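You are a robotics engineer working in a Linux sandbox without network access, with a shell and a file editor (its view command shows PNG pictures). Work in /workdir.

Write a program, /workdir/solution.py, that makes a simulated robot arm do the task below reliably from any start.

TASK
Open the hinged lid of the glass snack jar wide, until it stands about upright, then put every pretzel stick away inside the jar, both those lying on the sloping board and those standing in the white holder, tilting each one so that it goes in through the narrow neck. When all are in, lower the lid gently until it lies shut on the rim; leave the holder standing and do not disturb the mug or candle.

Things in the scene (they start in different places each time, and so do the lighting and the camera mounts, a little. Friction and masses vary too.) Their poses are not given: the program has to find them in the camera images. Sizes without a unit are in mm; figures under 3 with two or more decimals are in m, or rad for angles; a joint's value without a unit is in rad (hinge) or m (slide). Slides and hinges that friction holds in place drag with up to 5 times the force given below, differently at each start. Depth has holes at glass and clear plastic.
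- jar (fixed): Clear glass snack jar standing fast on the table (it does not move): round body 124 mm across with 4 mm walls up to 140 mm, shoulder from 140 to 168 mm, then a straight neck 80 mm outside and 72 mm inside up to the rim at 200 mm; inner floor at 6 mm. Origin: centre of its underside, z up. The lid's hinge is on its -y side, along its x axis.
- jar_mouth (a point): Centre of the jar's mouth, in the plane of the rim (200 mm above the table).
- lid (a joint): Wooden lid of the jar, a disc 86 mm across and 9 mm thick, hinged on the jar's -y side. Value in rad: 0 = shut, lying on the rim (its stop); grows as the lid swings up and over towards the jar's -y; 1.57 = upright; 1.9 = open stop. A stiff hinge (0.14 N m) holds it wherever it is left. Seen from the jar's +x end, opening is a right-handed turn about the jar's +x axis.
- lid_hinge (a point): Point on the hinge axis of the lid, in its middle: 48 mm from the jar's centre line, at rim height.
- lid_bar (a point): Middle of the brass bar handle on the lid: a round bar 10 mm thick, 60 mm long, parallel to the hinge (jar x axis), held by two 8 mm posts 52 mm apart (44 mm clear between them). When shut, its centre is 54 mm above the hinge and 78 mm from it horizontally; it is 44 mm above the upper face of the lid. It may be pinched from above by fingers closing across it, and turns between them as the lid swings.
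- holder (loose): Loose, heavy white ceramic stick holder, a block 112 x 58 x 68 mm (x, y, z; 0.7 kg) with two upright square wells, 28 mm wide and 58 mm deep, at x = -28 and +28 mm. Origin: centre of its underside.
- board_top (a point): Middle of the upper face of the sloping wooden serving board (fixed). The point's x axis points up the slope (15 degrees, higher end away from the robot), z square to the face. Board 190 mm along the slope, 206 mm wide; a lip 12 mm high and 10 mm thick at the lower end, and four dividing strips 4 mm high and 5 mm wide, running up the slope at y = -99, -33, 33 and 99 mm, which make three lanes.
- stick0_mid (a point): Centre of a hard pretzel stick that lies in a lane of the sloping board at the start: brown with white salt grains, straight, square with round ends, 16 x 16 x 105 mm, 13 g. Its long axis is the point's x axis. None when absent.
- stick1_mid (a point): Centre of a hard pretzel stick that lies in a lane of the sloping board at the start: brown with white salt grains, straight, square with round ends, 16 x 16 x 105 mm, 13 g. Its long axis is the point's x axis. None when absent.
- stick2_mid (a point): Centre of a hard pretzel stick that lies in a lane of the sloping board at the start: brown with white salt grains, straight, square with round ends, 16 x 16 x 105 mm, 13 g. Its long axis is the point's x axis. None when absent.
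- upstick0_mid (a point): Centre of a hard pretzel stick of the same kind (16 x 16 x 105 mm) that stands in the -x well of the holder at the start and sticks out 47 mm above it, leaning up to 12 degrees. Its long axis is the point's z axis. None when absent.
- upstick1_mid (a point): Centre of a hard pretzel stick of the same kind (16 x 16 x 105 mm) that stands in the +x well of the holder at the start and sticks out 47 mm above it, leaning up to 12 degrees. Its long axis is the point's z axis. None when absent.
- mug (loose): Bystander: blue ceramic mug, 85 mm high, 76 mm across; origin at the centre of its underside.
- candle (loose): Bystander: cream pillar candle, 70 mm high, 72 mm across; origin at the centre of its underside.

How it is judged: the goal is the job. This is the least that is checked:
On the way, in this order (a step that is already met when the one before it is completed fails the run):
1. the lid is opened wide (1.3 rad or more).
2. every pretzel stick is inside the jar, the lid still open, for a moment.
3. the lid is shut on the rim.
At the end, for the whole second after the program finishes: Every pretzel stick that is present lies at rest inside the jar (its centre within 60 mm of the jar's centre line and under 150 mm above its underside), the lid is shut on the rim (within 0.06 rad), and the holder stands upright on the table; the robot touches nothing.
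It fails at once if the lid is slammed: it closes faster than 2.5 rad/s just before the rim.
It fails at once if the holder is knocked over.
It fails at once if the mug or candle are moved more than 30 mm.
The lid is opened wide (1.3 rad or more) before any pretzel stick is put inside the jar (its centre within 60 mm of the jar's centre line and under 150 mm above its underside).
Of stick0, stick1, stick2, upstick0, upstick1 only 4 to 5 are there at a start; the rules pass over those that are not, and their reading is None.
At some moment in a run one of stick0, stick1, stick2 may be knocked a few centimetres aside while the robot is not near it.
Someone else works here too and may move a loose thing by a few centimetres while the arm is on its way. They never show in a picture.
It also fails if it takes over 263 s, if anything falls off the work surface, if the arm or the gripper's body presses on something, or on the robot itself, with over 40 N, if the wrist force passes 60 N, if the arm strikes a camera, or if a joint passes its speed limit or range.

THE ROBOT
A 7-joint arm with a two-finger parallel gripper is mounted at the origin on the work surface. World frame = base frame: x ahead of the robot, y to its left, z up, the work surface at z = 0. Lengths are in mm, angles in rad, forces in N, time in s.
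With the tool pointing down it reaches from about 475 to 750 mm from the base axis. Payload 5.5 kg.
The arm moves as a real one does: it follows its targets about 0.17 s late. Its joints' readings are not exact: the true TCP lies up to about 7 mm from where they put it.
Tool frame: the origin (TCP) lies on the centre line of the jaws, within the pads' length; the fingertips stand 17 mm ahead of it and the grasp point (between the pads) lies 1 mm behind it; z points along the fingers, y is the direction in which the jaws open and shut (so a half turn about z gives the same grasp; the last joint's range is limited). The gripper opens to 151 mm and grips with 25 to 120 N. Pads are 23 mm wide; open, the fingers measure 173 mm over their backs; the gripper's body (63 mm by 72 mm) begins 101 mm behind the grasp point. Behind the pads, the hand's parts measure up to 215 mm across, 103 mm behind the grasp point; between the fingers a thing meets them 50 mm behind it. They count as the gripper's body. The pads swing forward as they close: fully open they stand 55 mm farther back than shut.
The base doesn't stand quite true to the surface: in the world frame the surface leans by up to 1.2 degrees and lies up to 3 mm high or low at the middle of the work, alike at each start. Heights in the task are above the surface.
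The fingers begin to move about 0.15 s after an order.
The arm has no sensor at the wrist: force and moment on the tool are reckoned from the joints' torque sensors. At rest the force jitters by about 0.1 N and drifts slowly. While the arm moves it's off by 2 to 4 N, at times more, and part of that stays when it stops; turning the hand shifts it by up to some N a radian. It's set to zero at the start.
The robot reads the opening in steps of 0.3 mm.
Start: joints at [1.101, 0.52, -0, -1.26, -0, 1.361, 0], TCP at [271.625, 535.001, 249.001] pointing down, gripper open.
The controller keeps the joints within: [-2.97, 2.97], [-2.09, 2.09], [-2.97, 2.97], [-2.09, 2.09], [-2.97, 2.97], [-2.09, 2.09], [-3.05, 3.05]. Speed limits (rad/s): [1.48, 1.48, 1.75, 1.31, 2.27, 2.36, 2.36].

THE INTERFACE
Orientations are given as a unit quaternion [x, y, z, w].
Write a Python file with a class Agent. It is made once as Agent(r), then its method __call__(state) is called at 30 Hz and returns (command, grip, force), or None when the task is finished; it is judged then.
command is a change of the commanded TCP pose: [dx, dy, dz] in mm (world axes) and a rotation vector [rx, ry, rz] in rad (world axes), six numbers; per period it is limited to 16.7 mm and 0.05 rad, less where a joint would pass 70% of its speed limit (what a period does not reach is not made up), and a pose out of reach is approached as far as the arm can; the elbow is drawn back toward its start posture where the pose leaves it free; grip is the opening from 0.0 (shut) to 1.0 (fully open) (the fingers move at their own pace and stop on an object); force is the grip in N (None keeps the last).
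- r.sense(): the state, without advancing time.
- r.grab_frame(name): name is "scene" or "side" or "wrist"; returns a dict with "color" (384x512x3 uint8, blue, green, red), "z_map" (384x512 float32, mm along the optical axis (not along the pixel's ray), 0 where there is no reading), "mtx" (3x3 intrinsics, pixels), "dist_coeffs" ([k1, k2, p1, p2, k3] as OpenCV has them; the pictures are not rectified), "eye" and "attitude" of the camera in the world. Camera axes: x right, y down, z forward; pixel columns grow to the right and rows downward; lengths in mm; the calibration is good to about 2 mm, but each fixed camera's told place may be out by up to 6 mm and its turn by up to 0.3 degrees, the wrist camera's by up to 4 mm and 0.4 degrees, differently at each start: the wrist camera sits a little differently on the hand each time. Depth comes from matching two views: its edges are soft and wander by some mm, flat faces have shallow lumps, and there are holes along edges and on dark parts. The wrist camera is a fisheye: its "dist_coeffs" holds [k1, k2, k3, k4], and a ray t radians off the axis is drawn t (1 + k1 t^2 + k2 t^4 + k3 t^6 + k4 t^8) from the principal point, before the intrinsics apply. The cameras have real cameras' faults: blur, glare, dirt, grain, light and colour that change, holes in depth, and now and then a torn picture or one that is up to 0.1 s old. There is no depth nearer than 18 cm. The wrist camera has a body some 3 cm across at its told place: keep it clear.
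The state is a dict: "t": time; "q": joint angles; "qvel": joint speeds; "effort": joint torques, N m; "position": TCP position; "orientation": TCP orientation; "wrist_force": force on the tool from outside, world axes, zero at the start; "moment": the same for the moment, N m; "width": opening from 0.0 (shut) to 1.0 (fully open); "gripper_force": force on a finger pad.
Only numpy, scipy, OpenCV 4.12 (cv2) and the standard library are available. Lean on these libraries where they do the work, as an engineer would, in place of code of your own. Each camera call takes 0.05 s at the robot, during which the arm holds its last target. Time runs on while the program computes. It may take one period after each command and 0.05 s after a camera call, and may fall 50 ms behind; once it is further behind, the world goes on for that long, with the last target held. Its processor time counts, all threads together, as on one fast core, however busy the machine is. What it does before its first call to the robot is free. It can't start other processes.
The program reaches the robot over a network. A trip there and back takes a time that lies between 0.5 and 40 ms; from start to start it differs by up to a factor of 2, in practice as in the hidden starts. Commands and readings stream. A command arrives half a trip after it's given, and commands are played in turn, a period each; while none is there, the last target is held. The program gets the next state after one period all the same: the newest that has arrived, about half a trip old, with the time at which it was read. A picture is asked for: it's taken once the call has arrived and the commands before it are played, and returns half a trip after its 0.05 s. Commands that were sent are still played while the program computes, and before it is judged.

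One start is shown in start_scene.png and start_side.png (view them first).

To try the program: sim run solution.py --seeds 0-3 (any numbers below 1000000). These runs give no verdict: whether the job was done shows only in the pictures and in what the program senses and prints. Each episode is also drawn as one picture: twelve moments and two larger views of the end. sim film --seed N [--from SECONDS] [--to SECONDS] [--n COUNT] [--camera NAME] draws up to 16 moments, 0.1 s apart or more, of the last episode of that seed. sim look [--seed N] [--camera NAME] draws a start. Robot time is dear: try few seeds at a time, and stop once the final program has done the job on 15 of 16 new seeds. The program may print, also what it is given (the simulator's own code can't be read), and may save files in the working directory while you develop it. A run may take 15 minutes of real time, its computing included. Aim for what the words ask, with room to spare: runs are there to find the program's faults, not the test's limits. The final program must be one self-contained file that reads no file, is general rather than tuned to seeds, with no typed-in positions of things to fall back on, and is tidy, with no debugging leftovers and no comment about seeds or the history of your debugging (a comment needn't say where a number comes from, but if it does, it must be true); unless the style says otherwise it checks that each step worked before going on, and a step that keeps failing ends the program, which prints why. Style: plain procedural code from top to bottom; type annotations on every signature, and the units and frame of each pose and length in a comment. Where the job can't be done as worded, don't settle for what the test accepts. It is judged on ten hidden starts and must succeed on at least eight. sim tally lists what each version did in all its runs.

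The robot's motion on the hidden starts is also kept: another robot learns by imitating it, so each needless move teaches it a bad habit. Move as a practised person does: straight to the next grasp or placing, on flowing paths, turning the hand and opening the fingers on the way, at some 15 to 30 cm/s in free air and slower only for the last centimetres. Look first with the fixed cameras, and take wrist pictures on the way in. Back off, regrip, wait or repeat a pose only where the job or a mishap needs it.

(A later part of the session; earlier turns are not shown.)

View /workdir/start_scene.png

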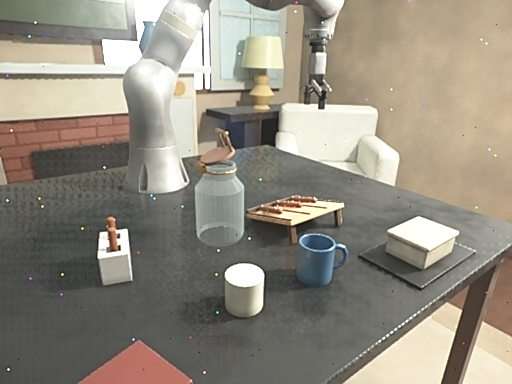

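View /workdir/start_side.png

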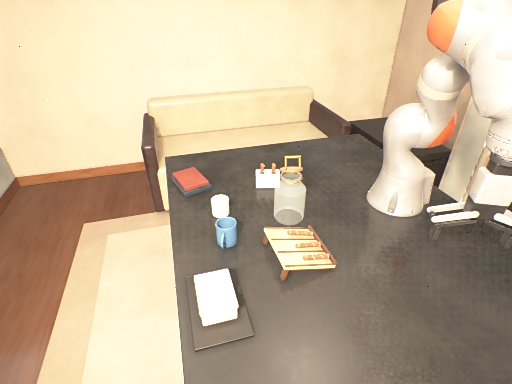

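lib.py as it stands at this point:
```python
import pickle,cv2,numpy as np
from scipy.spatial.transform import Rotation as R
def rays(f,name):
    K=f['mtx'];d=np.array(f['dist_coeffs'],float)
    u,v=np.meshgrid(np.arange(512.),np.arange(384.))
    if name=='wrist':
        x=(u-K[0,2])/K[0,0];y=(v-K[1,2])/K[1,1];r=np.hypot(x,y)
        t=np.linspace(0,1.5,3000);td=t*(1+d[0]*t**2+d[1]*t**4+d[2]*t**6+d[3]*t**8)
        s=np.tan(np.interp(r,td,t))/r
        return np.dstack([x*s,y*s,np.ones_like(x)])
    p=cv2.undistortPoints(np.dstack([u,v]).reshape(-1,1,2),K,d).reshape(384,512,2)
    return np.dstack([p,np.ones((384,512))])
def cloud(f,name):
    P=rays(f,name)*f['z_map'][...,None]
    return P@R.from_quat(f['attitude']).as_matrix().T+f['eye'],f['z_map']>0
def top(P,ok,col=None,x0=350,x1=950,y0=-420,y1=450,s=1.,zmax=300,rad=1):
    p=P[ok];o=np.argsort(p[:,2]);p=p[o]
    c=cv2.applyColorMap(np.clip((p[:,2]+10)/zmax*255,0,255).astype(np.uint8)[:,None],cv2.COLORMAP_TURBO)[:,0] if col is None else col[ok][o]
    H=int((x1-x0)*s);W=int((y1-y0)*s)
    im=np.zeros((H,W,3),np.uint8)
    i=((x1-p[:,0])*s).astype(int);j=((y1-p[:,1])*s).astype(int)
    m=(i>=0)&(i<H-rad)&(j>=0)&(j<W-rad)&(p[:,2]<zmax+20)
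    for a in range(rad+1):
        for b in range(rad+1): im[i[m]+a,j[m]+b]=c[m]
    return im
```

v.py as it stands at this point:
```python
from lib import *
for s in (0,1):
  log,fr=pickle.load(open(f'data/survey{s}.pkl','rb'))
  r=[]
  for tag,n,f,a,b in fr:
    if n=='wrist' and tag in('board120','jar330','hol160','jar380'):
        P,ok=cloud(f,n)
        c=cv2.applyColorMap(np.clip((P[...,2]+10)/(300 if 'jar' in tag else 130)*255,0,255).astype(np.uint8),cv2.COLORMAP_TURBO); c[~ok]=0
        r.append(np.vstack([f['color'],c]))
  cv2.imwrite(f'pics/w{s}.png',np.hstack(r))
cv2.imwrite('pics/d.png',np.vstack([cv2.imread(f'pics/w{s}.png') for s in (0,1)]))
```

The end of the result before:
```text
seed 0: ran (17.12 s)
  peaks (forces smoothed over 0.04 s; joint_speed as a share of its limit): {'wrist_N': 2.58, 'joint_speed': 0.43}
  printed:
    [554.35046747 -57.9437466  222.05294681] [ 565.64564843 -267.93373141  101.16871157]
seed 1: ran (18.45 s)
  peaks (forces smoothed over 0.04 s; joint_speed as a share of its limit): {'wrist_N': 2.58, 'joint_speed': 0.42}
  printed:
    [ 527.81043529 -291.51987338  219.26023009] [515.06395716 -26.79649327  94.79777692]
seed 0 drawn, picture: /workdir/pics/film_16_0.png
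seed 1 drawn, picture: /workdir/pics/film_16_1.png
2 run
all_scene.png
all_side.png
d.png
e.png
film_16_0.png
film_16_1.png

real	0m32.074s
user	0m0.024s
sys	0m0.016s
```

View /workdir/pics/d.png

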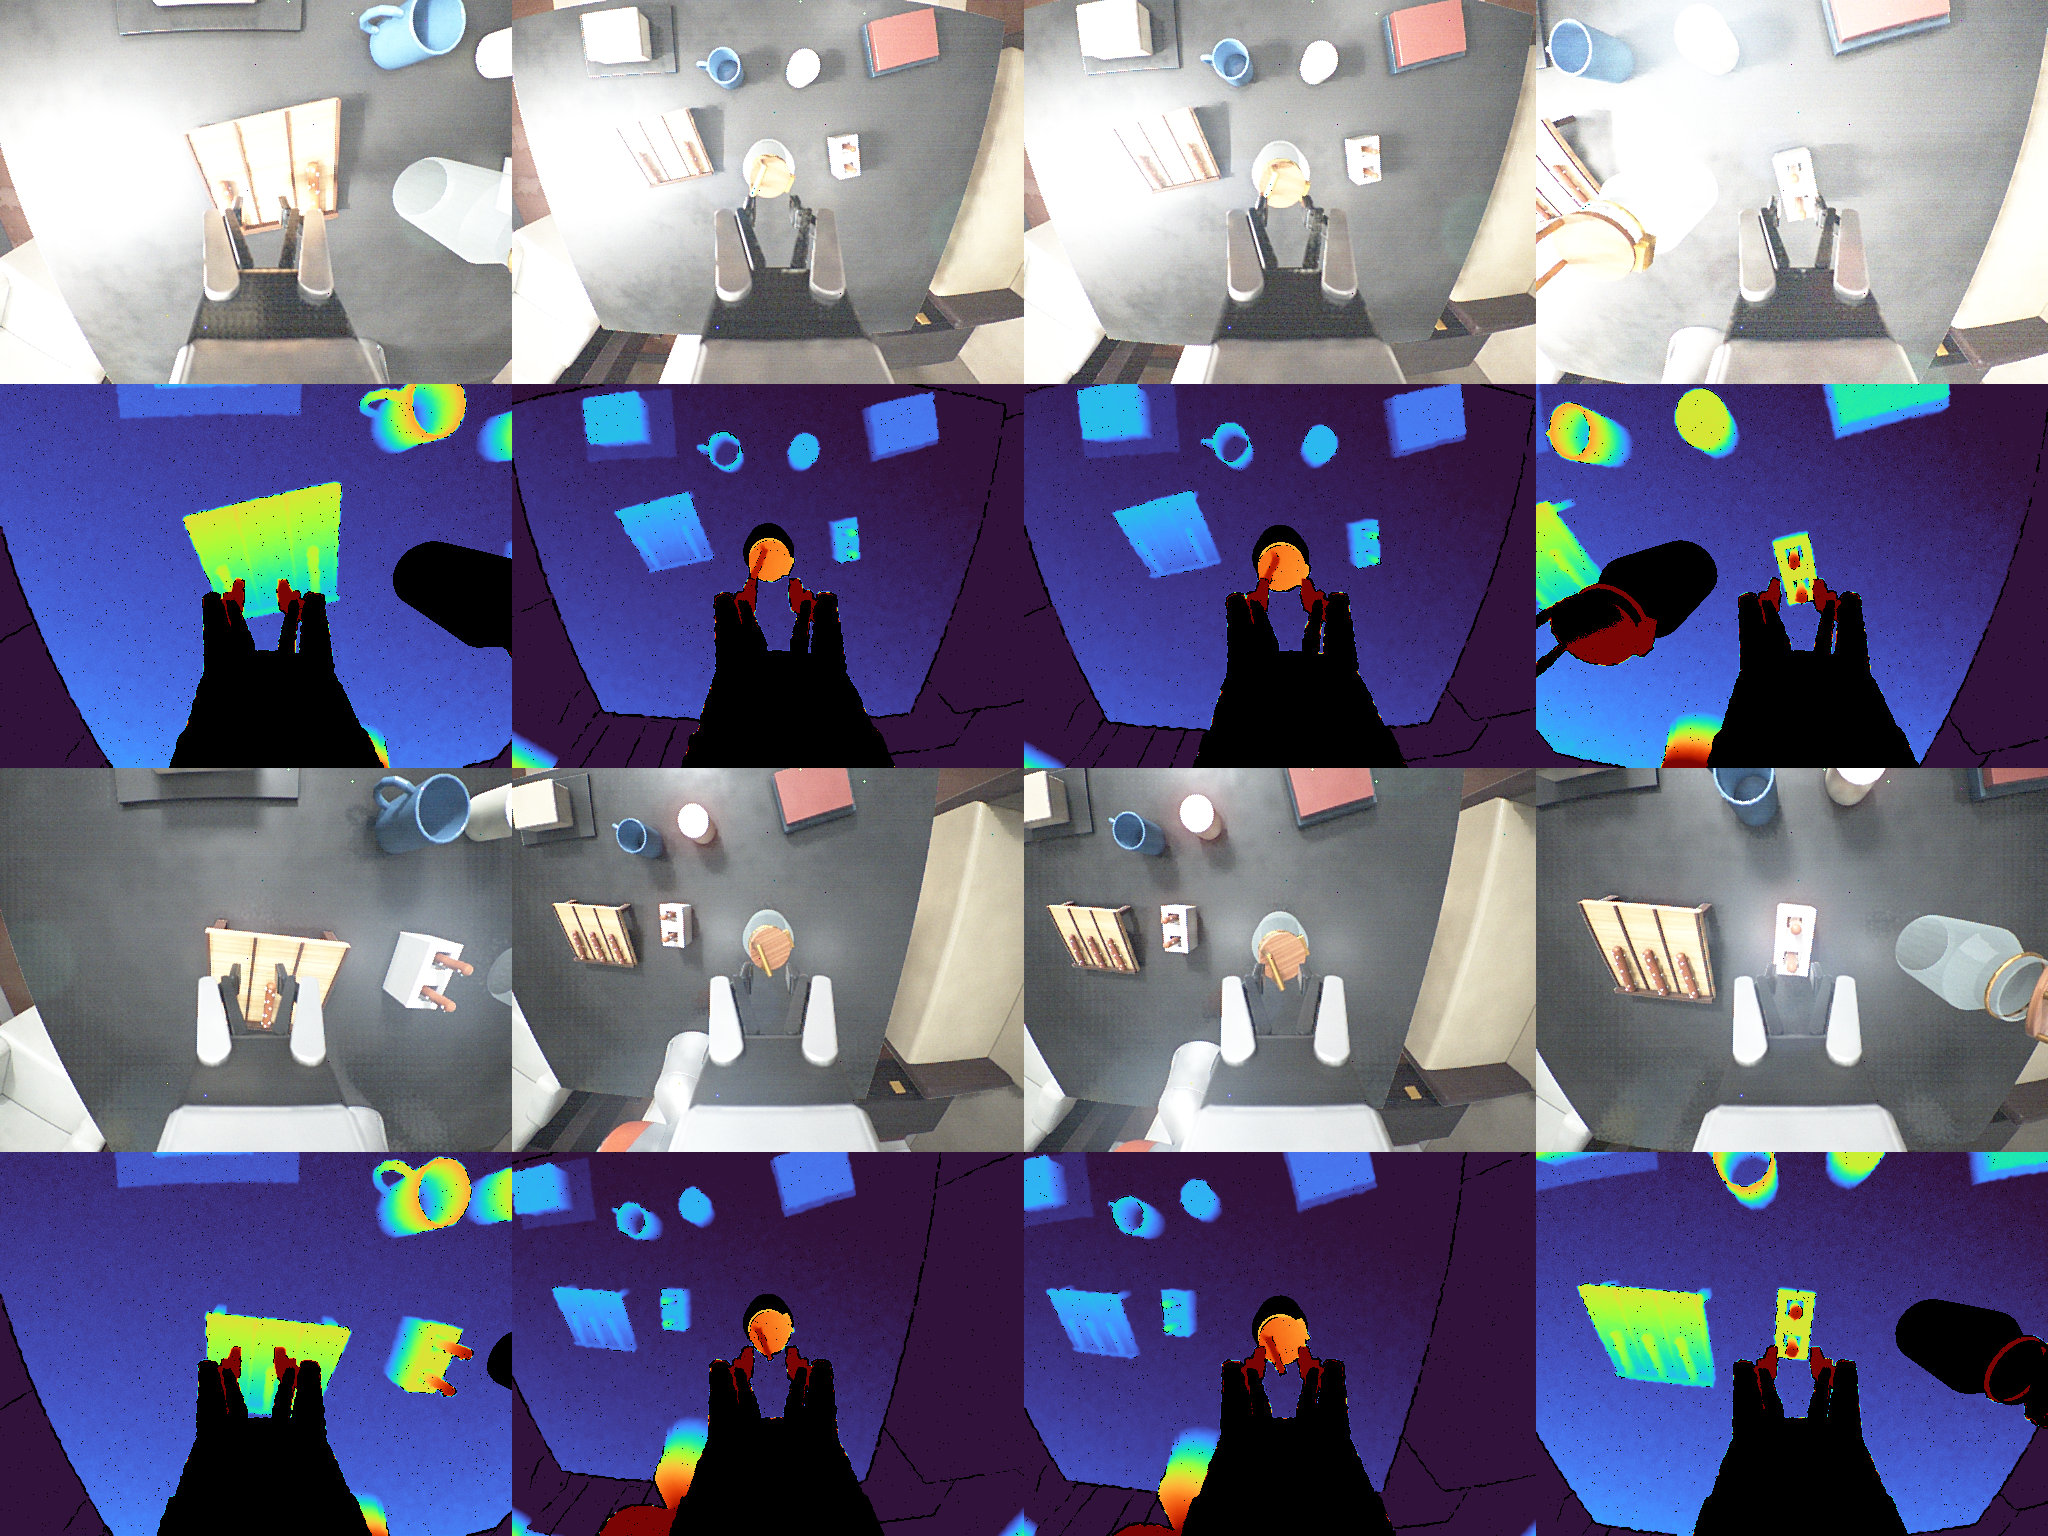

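```bash
cd /workdir; cat > v.py <<'E'
from lib import *
np.set_printoptions(precision=2,suppress=True,linewidth=160)
ims=[]
for s in (0,1):
  log,fr=pickle.load(open(f'data/survey{s}.pkl','rb'))
  if s==0:
    for k in list(range(0,75,1)):
        st,p,q,g=log[k]; print(k,round(st['t'],3),p,st['position'],np.round((R.from_quat(q)*R.from_quat(st['orientation']).inv()).magnitude(),4),st['wrist_force'],round(st['width']*151,1))
  print('end',[round(l[0]['width']*151,1) for l in log[-31:]],[round(l[0]['gripper_force'],1) for l in log[-31:]])
  for tag,n,f,a,b in fr:
    if n!='wrist': continue
    Rc=R.from_quat(f['attitude'])
    Rt=R.from_quat(b['orientation'])
    P,ok=cloud(f,n)
    m=ok&(abs(P[...,2])<15)&(P[...,0]>350)&(P[...,0]<900)&(abs(P[...,1])<450)
    p=P[m];A=np.c_[(p[:,:2]-[600,0]),np.ones(len(p))]
    w=np.ones(len(p),bool)
    for k in range(4):
        c=np.linalg.lstsq(A[w],p[w,2],rcond=None)[0];e=A@c-p[:,2];w=abs(e)<2.5*e[w].std()
    lid=P[ok&(P[...,2]>190)&(P[...,2]<235)&(P[...,1]<30)&(f['z_map']>250)&(P[...,0]>400)&(P[...,0]<700)&(P[...,1]>-400)]
    print(tag,round(a['t'],3),round(b['t'],3),'eye in tool(after)',Rt.inv().apply(f['eye']-b['position']),'plane',c*[1000,1000,1],e[w].std().round(2),len(lid),lid.mean(0) if len(lid) else '')
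    if tag in('hol230','shut','board200'):
        T=Rt.inv().apply((P[ok]-b['position']))
        T=T[(abs(T)<[40,70,50]).all(1)&(T[:,2]<25)]
        im=np.zeros((500,1200,3),np.uint8)
        for t in T:
            cv2.circle(im,(int(350+t[1]*5),int(250+t[2]*5)),1,(255,255,255),-1)
            cv2.circle(im,(int(950+t[0]*5),int(250+t[2]*5)),1,(255,255,0) if t[1]>0 else (0,255,255),-1)
        for x in (350,950): cv2.line(im,(x,0),(x,500),(0,0,255))
        for y in (250,335): cv2.line(im,(0,y),(1200,y),(0,0,255))
        z=cv2.resize(f['color'][170:270,205:305],None,fx=5,fy=5,interpolation=cv2.INTER_CUBIC)
        if tag!='board200': ims.append(np.hstack([im,z]))
  print((Rt.inv()*Rc).as_matrix())
cv2.imwrite('pics/d.png',np.vstack(ims))
E
python3 v.py
```

View /workdir/pics/d.png

View /workdir/pics/film_16_0.png

```text
0 0.0 [272.16 534.48 248.91] [271.63 535.01 249.  ] 0.002 [0. 0. 0.] 150.9
1 0.15 [273.23 533.43 248.73] [271.63 535.   249.  ] 0.0061 [-0.03  0.05 -0.08] 150.9
2 0.183 [274.83 531.85 248.46] [271.64 535.   249.  ] 0.0122 [-0.05  0.24  0.09] 150.9
3 0.217 [276.96 529.74 248.1 ] [271.72 534.93 248.99] 0.02 [-0.49  0.24 -0.04] 150.9
4 0.25 [279.63 527.1  247.65] [271.89 534.71 248.94] 0.0293 [-0.84  0.19 -0.22] 150.9
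5 0.283 [282.83 523.94 247.1 ] [272.37 534.25 248.85] 0.0397 [-0.92 -0.51 -0.03] 150.9
6 0.317 [286.56 520.25 246.47] [273.18 533.45 248.72] 0.0508 [-1.75 -0.34  0.27] 148.3
7 0.35 [290.83 516.03 245.74] [274.4  532.25 248.49] 0.0624 [-1.96 -0.08  0.35] 144.8
8 0.383 [295.63 511.29 244.93] [276.01 530.58 248.17] 0.0745 [-1.73  0.44 -0.08] 140.9
9 0.417 [300.63 506.34 244.08] [278.14 528.54 247.83] 0.0855 [-1.46  0.29 -0.17] 136.7
10 0.45 [305.63 501.4  243.23] [280.77 526.02 247.4 ] 0.0947 [-1.99  0.38 -0.64] 132.2
11 0.55 [310.63 496.46 242.38] [290.88 516.18 245.73] 0.0759 [ 0.81 -1.38 -1.16] 116.1
12 0.583 [315.63 491.52 241.53] [293.76 513.35 245.27] 0.0843 [-0.43  0.63 -2.08] 109.9
13 0.617 [320.64 486.57 240.68] [296.39 510.73 244.82] 0.0932 [-0.58  0.7  -0.94] 103.5
14 0.65 [325.64 481.63 239.83] [299.37 507.8  244.31] 0.1007 [-0.69  1.48  0.59] 96.7
15 0.683 [330.64 476.69 238.98] [302.8  504.41 243.71] 0.1065 [-1.99  1.9  -1.24] 89.6
16 0.717 [335.64 471.75 238.13] [306.71 500.58 243.04] 0.1108 [-0.71  2.04 -2.19] 83.5
17 0.75 [340.64 466.8  237.28] [310.95 496.44 242.32] 0.1138 [-0.    1.71 -1.1 ] 78.0
18 0.783 [345.64 461.86 236.43] [315.42 492.08 241.57] 0.116 [-1.18  2.47 -0.34] 72.5
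19 0.817 [350.64 456.92 235.58] [320.08 487.52 240.79] 0.1175 [-0.02  1.35  0.24] 67.4
20 0.85 [355.64 451.98 234.73] [324.82 482.88 239.99] 0.1186 [1.18 0.13 0.26] 61.9
21 0.95 [360.64 447.03 233.88] [338.83 469.03 237.62] 0.0846 [ 2.87 -2.75 -0.82] 45.8
22 0.983 [365.64 442.09 233.03] [342.34 465.5  237.04] 0.0903 [ 2.67 -0.29 -0.94] 42.6
23 1.017 [370.64 437.15 232.18] [345.42 462.42 236.51] 0.0974 [ 0.77  0.61 -0.79] 42.2
24 1.05 [375.64 432.21 231.33] [348.7  459.14 235.93] 0.1036 [ 0.26  1.03 -0.86] 42.2
25 1.083 [380.65 427.26 230.48] [352.38 455.53 235.31] 0.1086 [-0.29  0.36 -0.56] 42.2
26 1.117 [385.65 422.32 229.63] [356.41 451.55 234.61] 0.1122 [-0.07  0.83 -1.61] 42.2
27 1.15 [390.65 417.38 228.78] [360.75 447.3  233.87] 0.1148 [ 0.98  0.04 -1.18] 42.2
28 1.183 [395.65 412.44 227.93] [365.27 442.84 233.1 ] 0.1167 [ 0.94  0.95 -0.49] 42.2
29 1.217 [400.65 407.49 227.08] [369.97 438.26 232.32] 0.1179 [ 2.53  0.18 -1.03] 42.2
30 1.25 [405.65 402.55 226.23] [374.75 433.55 231.51] 0.1189 [ 1.2  -1.26  0.22] 42.2
31 1.35 [410.65 397.61 225.38] [388.8  419.68 229.15] 0.0846 [ 3.18 -3.4  -0.7 ] 42.2
32 1.383 [415.65 392.67 224.53] [392.3  416.11 228.55] 0.0904 [ 2.5  -0.3  -2.08] 42.2
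33 1.417 [420.65 387.72 223.68] [395.4  412.99 228.  ] 0.0974 [ 0.81  1.51 -1.5 ] 42.2
34 1.45 [425.65 382.78 222.83] [398.69 409.73 227.44] 0.1036 [ 1.18  0.62 -0.67] 42.2
35 1.483 [430.65 377.84 221.98] [402.36 406.12 226.81] 0.1085 [ 0.57  0.07 -1.05] 42.2
36 1.517 [435.66 372.89 221.13] [406.41 402.16 226.12] 0.1122 [1.08 0.4  0.08] 42.2
37 1.55 [440.66 367.95 220.28] [410.73 397.91 225.39] 0.1148 [ 0.93 -0.2  -0.8 ] 42.2
38 1.583 [445.66 363.01 219.43] [415.28 393.44 224.61] 0.1166 [ 2.    0.19 -0.48] 42.2
39 1.617 [450.66 358.07 218.58] [419.96 388.85 223.82] 0.1179 [ 2.66 -0.82 -0.6 ] 42.2
40 1.65 [455.66 353.12 217.73] [424.73 384.15 223.01] 0.1188 [ 4.08  0.4  -1.95] 42.2
41 1.75 [460.66 348.18 216.88] [438.77 370.25 220.64] 0.0846 [ 5.26 -2.09 -2.79] 42.2
42 1.783 [465.66 343.24 216.03] [442.27 366.68 220.04] 0.0903 [ 3.05 -1.6  -0.83] 42.2
43 1.817 [470.66 338.3  215.18] [445.37 363.57 219.49] 0.0973 [ 2.9  -1.13 -1.09] 42.2
44 1.85 [475.66 333.35 214.33] [448.68 360.31 218.94] 0.1036 [ 2.16 -0.57 -0.71] 42.2
45 1.883 [480.66 328.41 213.48] [452.36 356.71 218.31] 0.1085 [ 1.92 -0.11 -1.47] 42.2
46 1.917 [485.66 323.47 212.63] [456.41 352.74 217.63] 0.1121 [ 2.82 -0.43 -1.16] 42.2
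47 1.95 [490.67 318.53 211.78] [460.74 348.5  216.9 ] 0.1147 [ 3.02  0.5  -1.23] 42.2
48 1.983 [495.67 313.58 210.93] [465.27 344.04 216.14] 0.1166 [ 3.38 -0.23 -1.29] 42.2
49 2.017 [500.67 308.64 210.08] [469.96 339.46 215.35] 0.1179 [ 1.33 -0.28 -1.15] 42.2
50 2.05 [505.67 303.7  209.23] [474.73 334.76 214.54] 0.1188 [ 3.21 -1.34 -1.46] 42.2
51 2.15 [510.67 298.76 208.38] [488.75 320.84 212.15] 0.0846 [ 4.55 -2.67 -2.27] 42.2
52 2.183 [515.67 293.81 207.53] [492.25 317.26 211.54] 0.0903 [ 3.8  -2.19 -0.98] 42.2
53 2.217 [520.67 288.87 206.68] [495.34 314.14 211.  ] 0.0973 [ 0.58 -1.09 -1.39] 42.2
54 2.25 [525.67 283.93 205.83] [498.65 310.91 210.44] 0.1035 [ 0.72 -0.92 -0.33] 42.2
55 2.283 [530.46 279.2  205.02] [502.37 307.3  209.82] 0.1076 [ 1.08  0.3  -0.38] 42.2
56 2.317 [534.89 274.81 204.27] [506.43 303.33 209.14] 0.1091 [ 2.32 -1.3  -0.42] 42.2
57 2.35 [538.99 270.77 203.57] [510.76 299.11 208.43] 0.1082 [ 3.13 -2.85 -2.27] 42.2
58 2.383 [542.73 267.07 202.93] [515.25 294.69 207.67] 0.1054 [ 2.11 -1.73 -2.09] 42.2
59 2.417 [546.12 263.72 202.36] [519.82 290.18 206.9 ] 0.101 [ 2.75 -2.41 -1.05] 42.2
60 2.45 [549.16 260.71 201.84] [524.34 285.7  206.13] 0.0954 [ 3.23 -2.09 -0.6 ] 42.2
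61 2.55 [551.85 258.05 201.38] [536.47 273.56 204.04] 0.0595 [ 5.52 -4.77 -0.93] 42.2
62 2.583 [554.02 255.91 201.02] [539.3  270.63 203.53] 0.0569 [ 5.61 -3.49 -0.55] 42.2
63 2.617 [555.66 254.29 200.74] [541.69 268.24 203.12] 0.0539 [ 4.29 -2.59 -0.62] 42.2
64 2.65 [556.82 253.14 200.54] [544.02 265.93 202.72] 0.0492 [ 4.4  -3.   -1.21] 42.2
65 2.683 [557.67 252.3  200.4 ] [546.35 263.64 202.33] 0.0435 [ 3.51 -3.31 -1.29] 42.2
66 2.717 [558.29 251.69 200.29] [548.59 261.4  201.95] 0.0373 [ 3.3  -2.86 -2.  ] 42.2
67 2.75 [558.75 251.24 200.21] [550.62 259.38 201.59] 0.0313 [ 3.28 -3.99 -1.05] 42.2
68 2.783 [559.08 250.91 200.16] [552.42 257.57 201.28] 0.0257 [ 3.86 -3.32 -1.81] 42.2
69 2.817 [559.33 250.67 200.11] [553.96 255.99 201.03] 0.0207 [ 3.74 -4.   -0.73] 42.2
70 2.85 [559.51 250.49 200.08] [555.24 254.71 200.79] 0.0165 [ 3.39 -4.62 -0.82] 42.2
71 2.95 [559.64 250.36 200.06] [557.73 252.2  200.35] 0.0074 [ 4.52 -3.36 -0.3 ] 42.2
72 2.983 [559.73 250.26 200.05] [558.22 251.72 200.3 ] 0.0059 [ 4.3  -2.95 -0.52] 42.2
73 3.017 [559.8  250.19 200.03] [558.58 251.38 200.23] 0.0048 [ 4.09 -3.18 -0.86] 42.2
74 3.05 [559.86 250.14 200.02] [558.86 251.1  200.18] 0.0039 [ 5.   -2.83 -1.18] 42.2
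end [42.2, 42.2, 42.2, 42.2, 42.2, 42.2, 42.2, 38.4, 33.2, 28.1, 22.6, 17.4, 11.9, 6.4, 1.3, 0.0, 0.0, 0.0, 0.0, 0.0, 0.0, 0.0, 0.0, 0.0, 0.0, 0.0, -0.0, -0.0, 0.0, -0.0, 0.0] [0.0, 0.0, 0.0, 0.0, 0.0, 0.0, 0.0, 0.0, 0.0, 0.0, 0.0, 0.0, 0.0, 0.0, 0.0, 0.0, 0.0, 0.0, 0.0, 0.0, 0.0, 0.0, 0.0, 0.0, 0.0, 0.0, 0.0, 0.0, 0.0, 0.0, 0.0]
toboard 0.45 0.517 eye in tool(after) [  97.06  -13.53 -205.49] plane [-16.71   2.91  -1.66] 1.1 443 [543.18 -49.34 215.85]
toboard 0.85 0.917 eye in tool(after) [  95.99  -17.46 -205.84] plane [-18.19   3.45  -2.1 ] 0.97 501 [541.32 -44.53 215.74]
toboard 1.25 1.317 eye in tool(after) [  94.02  -17.46 -205.79] plane [-19.32   4.34  -2.47] 0.9 399 [529.03 -37.76 216.78]
toboard 1.65 1.717 eye in tool(after) [  92.15  -17.05 -205.84] plane [-18.94   5.3   -2.46] 0.88 347 [522.61 -36.78 215.54]
toboard 2.05 2.117 eye in tool(after) [  90.37  -16.28 -205.84] plane [-18.49   6.18  -2.38] 0.86 166 [512.03 -51.71 212.06]
toboard 2.45 2.517 eye in tool(after) [  89.68  -13.92 -205.69] plane [-17.84   6.59  -2.16] 0.87 6 [506.19 -71.56 198.24]
toboard 2.85 2.917 eye in tool(after) [  94.12   -6.53 -204.85] plane [-17.52   6.89  -2.03] 0.87 5 [505.44 -58.51 193.26]
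board200 3.583 3.642 eye in tool(after) [  95.45   -4.7  -204.62] plane [-17.23   6.93  -2.03] 0.88 4 [ 488.63 -116.61  196.04]
board200 3.583 3.708 eye in tool(after) [  95.45   -4.71 -204.62] plane [-17.26   6.85  -2.04] 0.87 3 [496.89 -70.49 192.38]
board120 5.108 5.175 eye in tool(after) [  95.45   -4.7  -204.61] plane [-17.2    6.75  -2.05] 0.78 0 
tojar 6.6 6.667 eye in tool(after) [  95.62  -11.06 -198.09] plane [-17.59   6.86  -1.99] 1.11 913 [547.82 -44.3  218.33]
tojar 7.0 7.058 eye in tool(after) [  95.6   -14.66 -204.39] plane [-17.97   7.6   -2.06] 1.14 875 [546.56 -48.34 217.19]
tojar 7.392 7.458 eye in tool(after) [  95.65  -16.82 -204.57] plane [-18.7    8.24  -1.9 ] 1.12 985 [546.19 -55.55 215.86]
tojar 7.792 7.858 eye in tool(after) [  95.67  -15.85 -204.57] plane [-18.89   8.66  -1.61] 1.12 1097 [545.96 -58.28 215.17]
tojar 8.192 8.258 eye in tool(after) [  95.53   -7.56 -204.61] plane [-19.2    8.95  -1.42] 1.12 1190 [543.45 -60.84 214.72]
jar380 8.958 9.025 eye in tool(after) [  95.45   -4.71 -204.62] plane [-19.09   8.99  -1.41] 1.11 1220 [543.42 -61.54 214.37]
jar330 10.258 10.325 eye in tool(after) [  95.45   -4.69 -204.62] plane [-19.08   8.95  -1.44] 1.04 1523 [544.64 -61.49 214.82]
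hol230 13.217 13.283 eye in tool(after) [  95.46   -4.7  -204.62] plane [-19.53   9.94  -0.34] 0.9 1350 [525.31 -78.67 209.92]
hol160 14.617 14.683 eye in tool(after) [  95.45   -4.7  -204.62] plane [-19.52   9.8   -0.41] 0.81 0 
shut 15.683 15.75 eye in tool(after) [  95.45   -4.7  -204.62] plane [-19.5    9.8   -0.42] 0.81 0 
[[-0.   -0.94 -0.35]
 [ 1.   -0.   -0.  ]
 [-0.   -0.35  0.94]]
end [42.2, 42.2, 42.2, 42.2, 42.2, 42.2, 41.6, 37.1, 31.9, 26.8, 21.3, 15.8, 10.6, 5.2, 1.0, 0.0, 0.0, 0.0, 0.0, 0.0, 0.0, -0.0, 0.0, 0.0, 0.0, 0.0, 0.0, -0.0, 0.0, -0.0, -0.0] [0.0, 0.0, 0.0, 0.0, 0.0, 0.0, 0.0, 0.0, 0.0, 0.0, 0.0, 0.0, 0.0, 0.0, 0.0, 0.0, 0.0, 0.0, 0.0, 0.0, 0.0, 0.0, 0.0, 0.0, 0.0, 0.0, 0.0, 0.0, 0.0, 0.0, 0.0]
toboard 0.458 0.517 eye in tool(after) [  97.06  -13.54 -205.49] plane [-15.    -0.07  -1.83] 1.01 97 [ 523.62 -301.55  205.72]
toboard 0.85 0.917 eye in tool(after) [  96.02  -19.54 -206.04] plane [-16.18   0.43  -2.36] 0.93 215 [ 512.05 -295.09  216.93]
toboard 1.25 1.308 eye in tool(after) [  94.02  -17.46 -205.79] plane [-17.08   1.04  -2.86] 0.91 21 [ 478.44 -289.86  212.69]
toboard 1.642 1.708 eye in tool(after) [  91.57  -19.03 -206.04] plane [-17.45   1.6   -3.06] 0.88 0 
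toboard 2.042 2.108 eye in tool(after) [  89.51  -18.11 -206.05] plane [-17.71   2.27  -3.25] 0.87 0 
toboard 2.442 2.508 eye in tool(after) [  88.77  -15.31 -205.85] plane [-17.84   2.71  -3.29] 0.87 0 
toboard 2.842 2.908 eye in tool(after) [  93.94   -6.77 -204.87] plane [-17.88   2.88  -3.24] 0.86 0 
board200 3.575 3.633 eye in tool(after) [  95.45   -4.71 -204.62] plane [-17.63   2.99  -3.28] 0.87 0 
board200 3.575 3.7 eye in tool(after) [  95.45   -4.71 -204.61] plane [-17.7    2.97  -3.27] 0.86 0 
board120 5.1 5.158 eye in tool(after) [  95.45   -4.71 -204.61] plane [-17.64   2.8   -2.97] 0.77 0 
tojar 6.583 6.65 eye in tool(after) [  95.95  -12.04 -197.28] plane [-17.92   2.82  -3.94] 1.11 474 [ 512.5  -283.9   224.38]
tojar 6.983 7.05 eye in tool(after) [  96.22  -18.53 -204.29] plane [-18.35   3.42  -4.34] 1.13 574 [ 512.07 -284.24  224.47]
tojar 7.383 7.45 eye in tool(after) [  96.26  -18.71 -204.56] plane [-18.81   3.93  -4.58] 1.12 705 [ 512.19 -285.51  223.34]
tojar 7.783 7.85 eye in tool(after) [  96.27  -18.71 -204.58] plane [-19.25   4.73  -4.61] 1.13 815 [ 511.71 -282.93  222.94]
tojar 8.183 8.25 eye in tool(after) [  96.27  -18.71 -204.57] plane [-19.33   5.47  -4.65] 1.12 907 [ 514.   -286.72  222.33]
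tojar 8.583 8.65 eye in tool(after) [  96.27  -18.69 -204.55] plane [-19.71   5.9   -4.53] 1.11 976 [ 515.11 -290.75  220.17]
tojar 8.983 9.042 eye in tool(after) [  96.08  -14.73 -204.6 ] plane [-19.72   6.25  -4.5 ] 1.13 1062 [ 515.75 -294.91  218.4 ]
tojar 9.375 9.442 eye in tool(after) [  95.6    -6.77 -204.6 ] plane [-20.04   6.54  -4.34] 1.12 1168 [ 515.59 -295.09  218.44]
jar380 10.075 10.133 eye in tool(after) [  95.46   -4.7  -204.62] plane [-19.82   6.51  -4.35] 1.11 1178 [ 515.01 -295.08  217.81]
jar330 11.367 11.433 eye in tool(after) [  95.45   -4.71 -204.63] plane [-19.77   6.37  -4.22] 1.04 1465 [ 516.25 -296.28  218.05]
hol230 14.558 14.625 eye in tool(after) [  95.45   -4.71 -204.62] plane [-19.32   5.    -4.34] 0.9 64 [ 483.06 -220.67  205.13]
hol160 15.958 16.025 eye in tool(after) [  95.46   -4.7  -204.63] plane [-19.34   4.96  -4.06] 0.82 0 
shut 17.025 17.092 eye in tool(after) [  95.45   -4.72 -204.62] plane [-19.5    4.9   -4.05] 0.82 0 
[[-0.   -0.94 -0.35]
 [ 1.   -0.   -0.  ]
 [ 0.   -0.35  0.94]]
```

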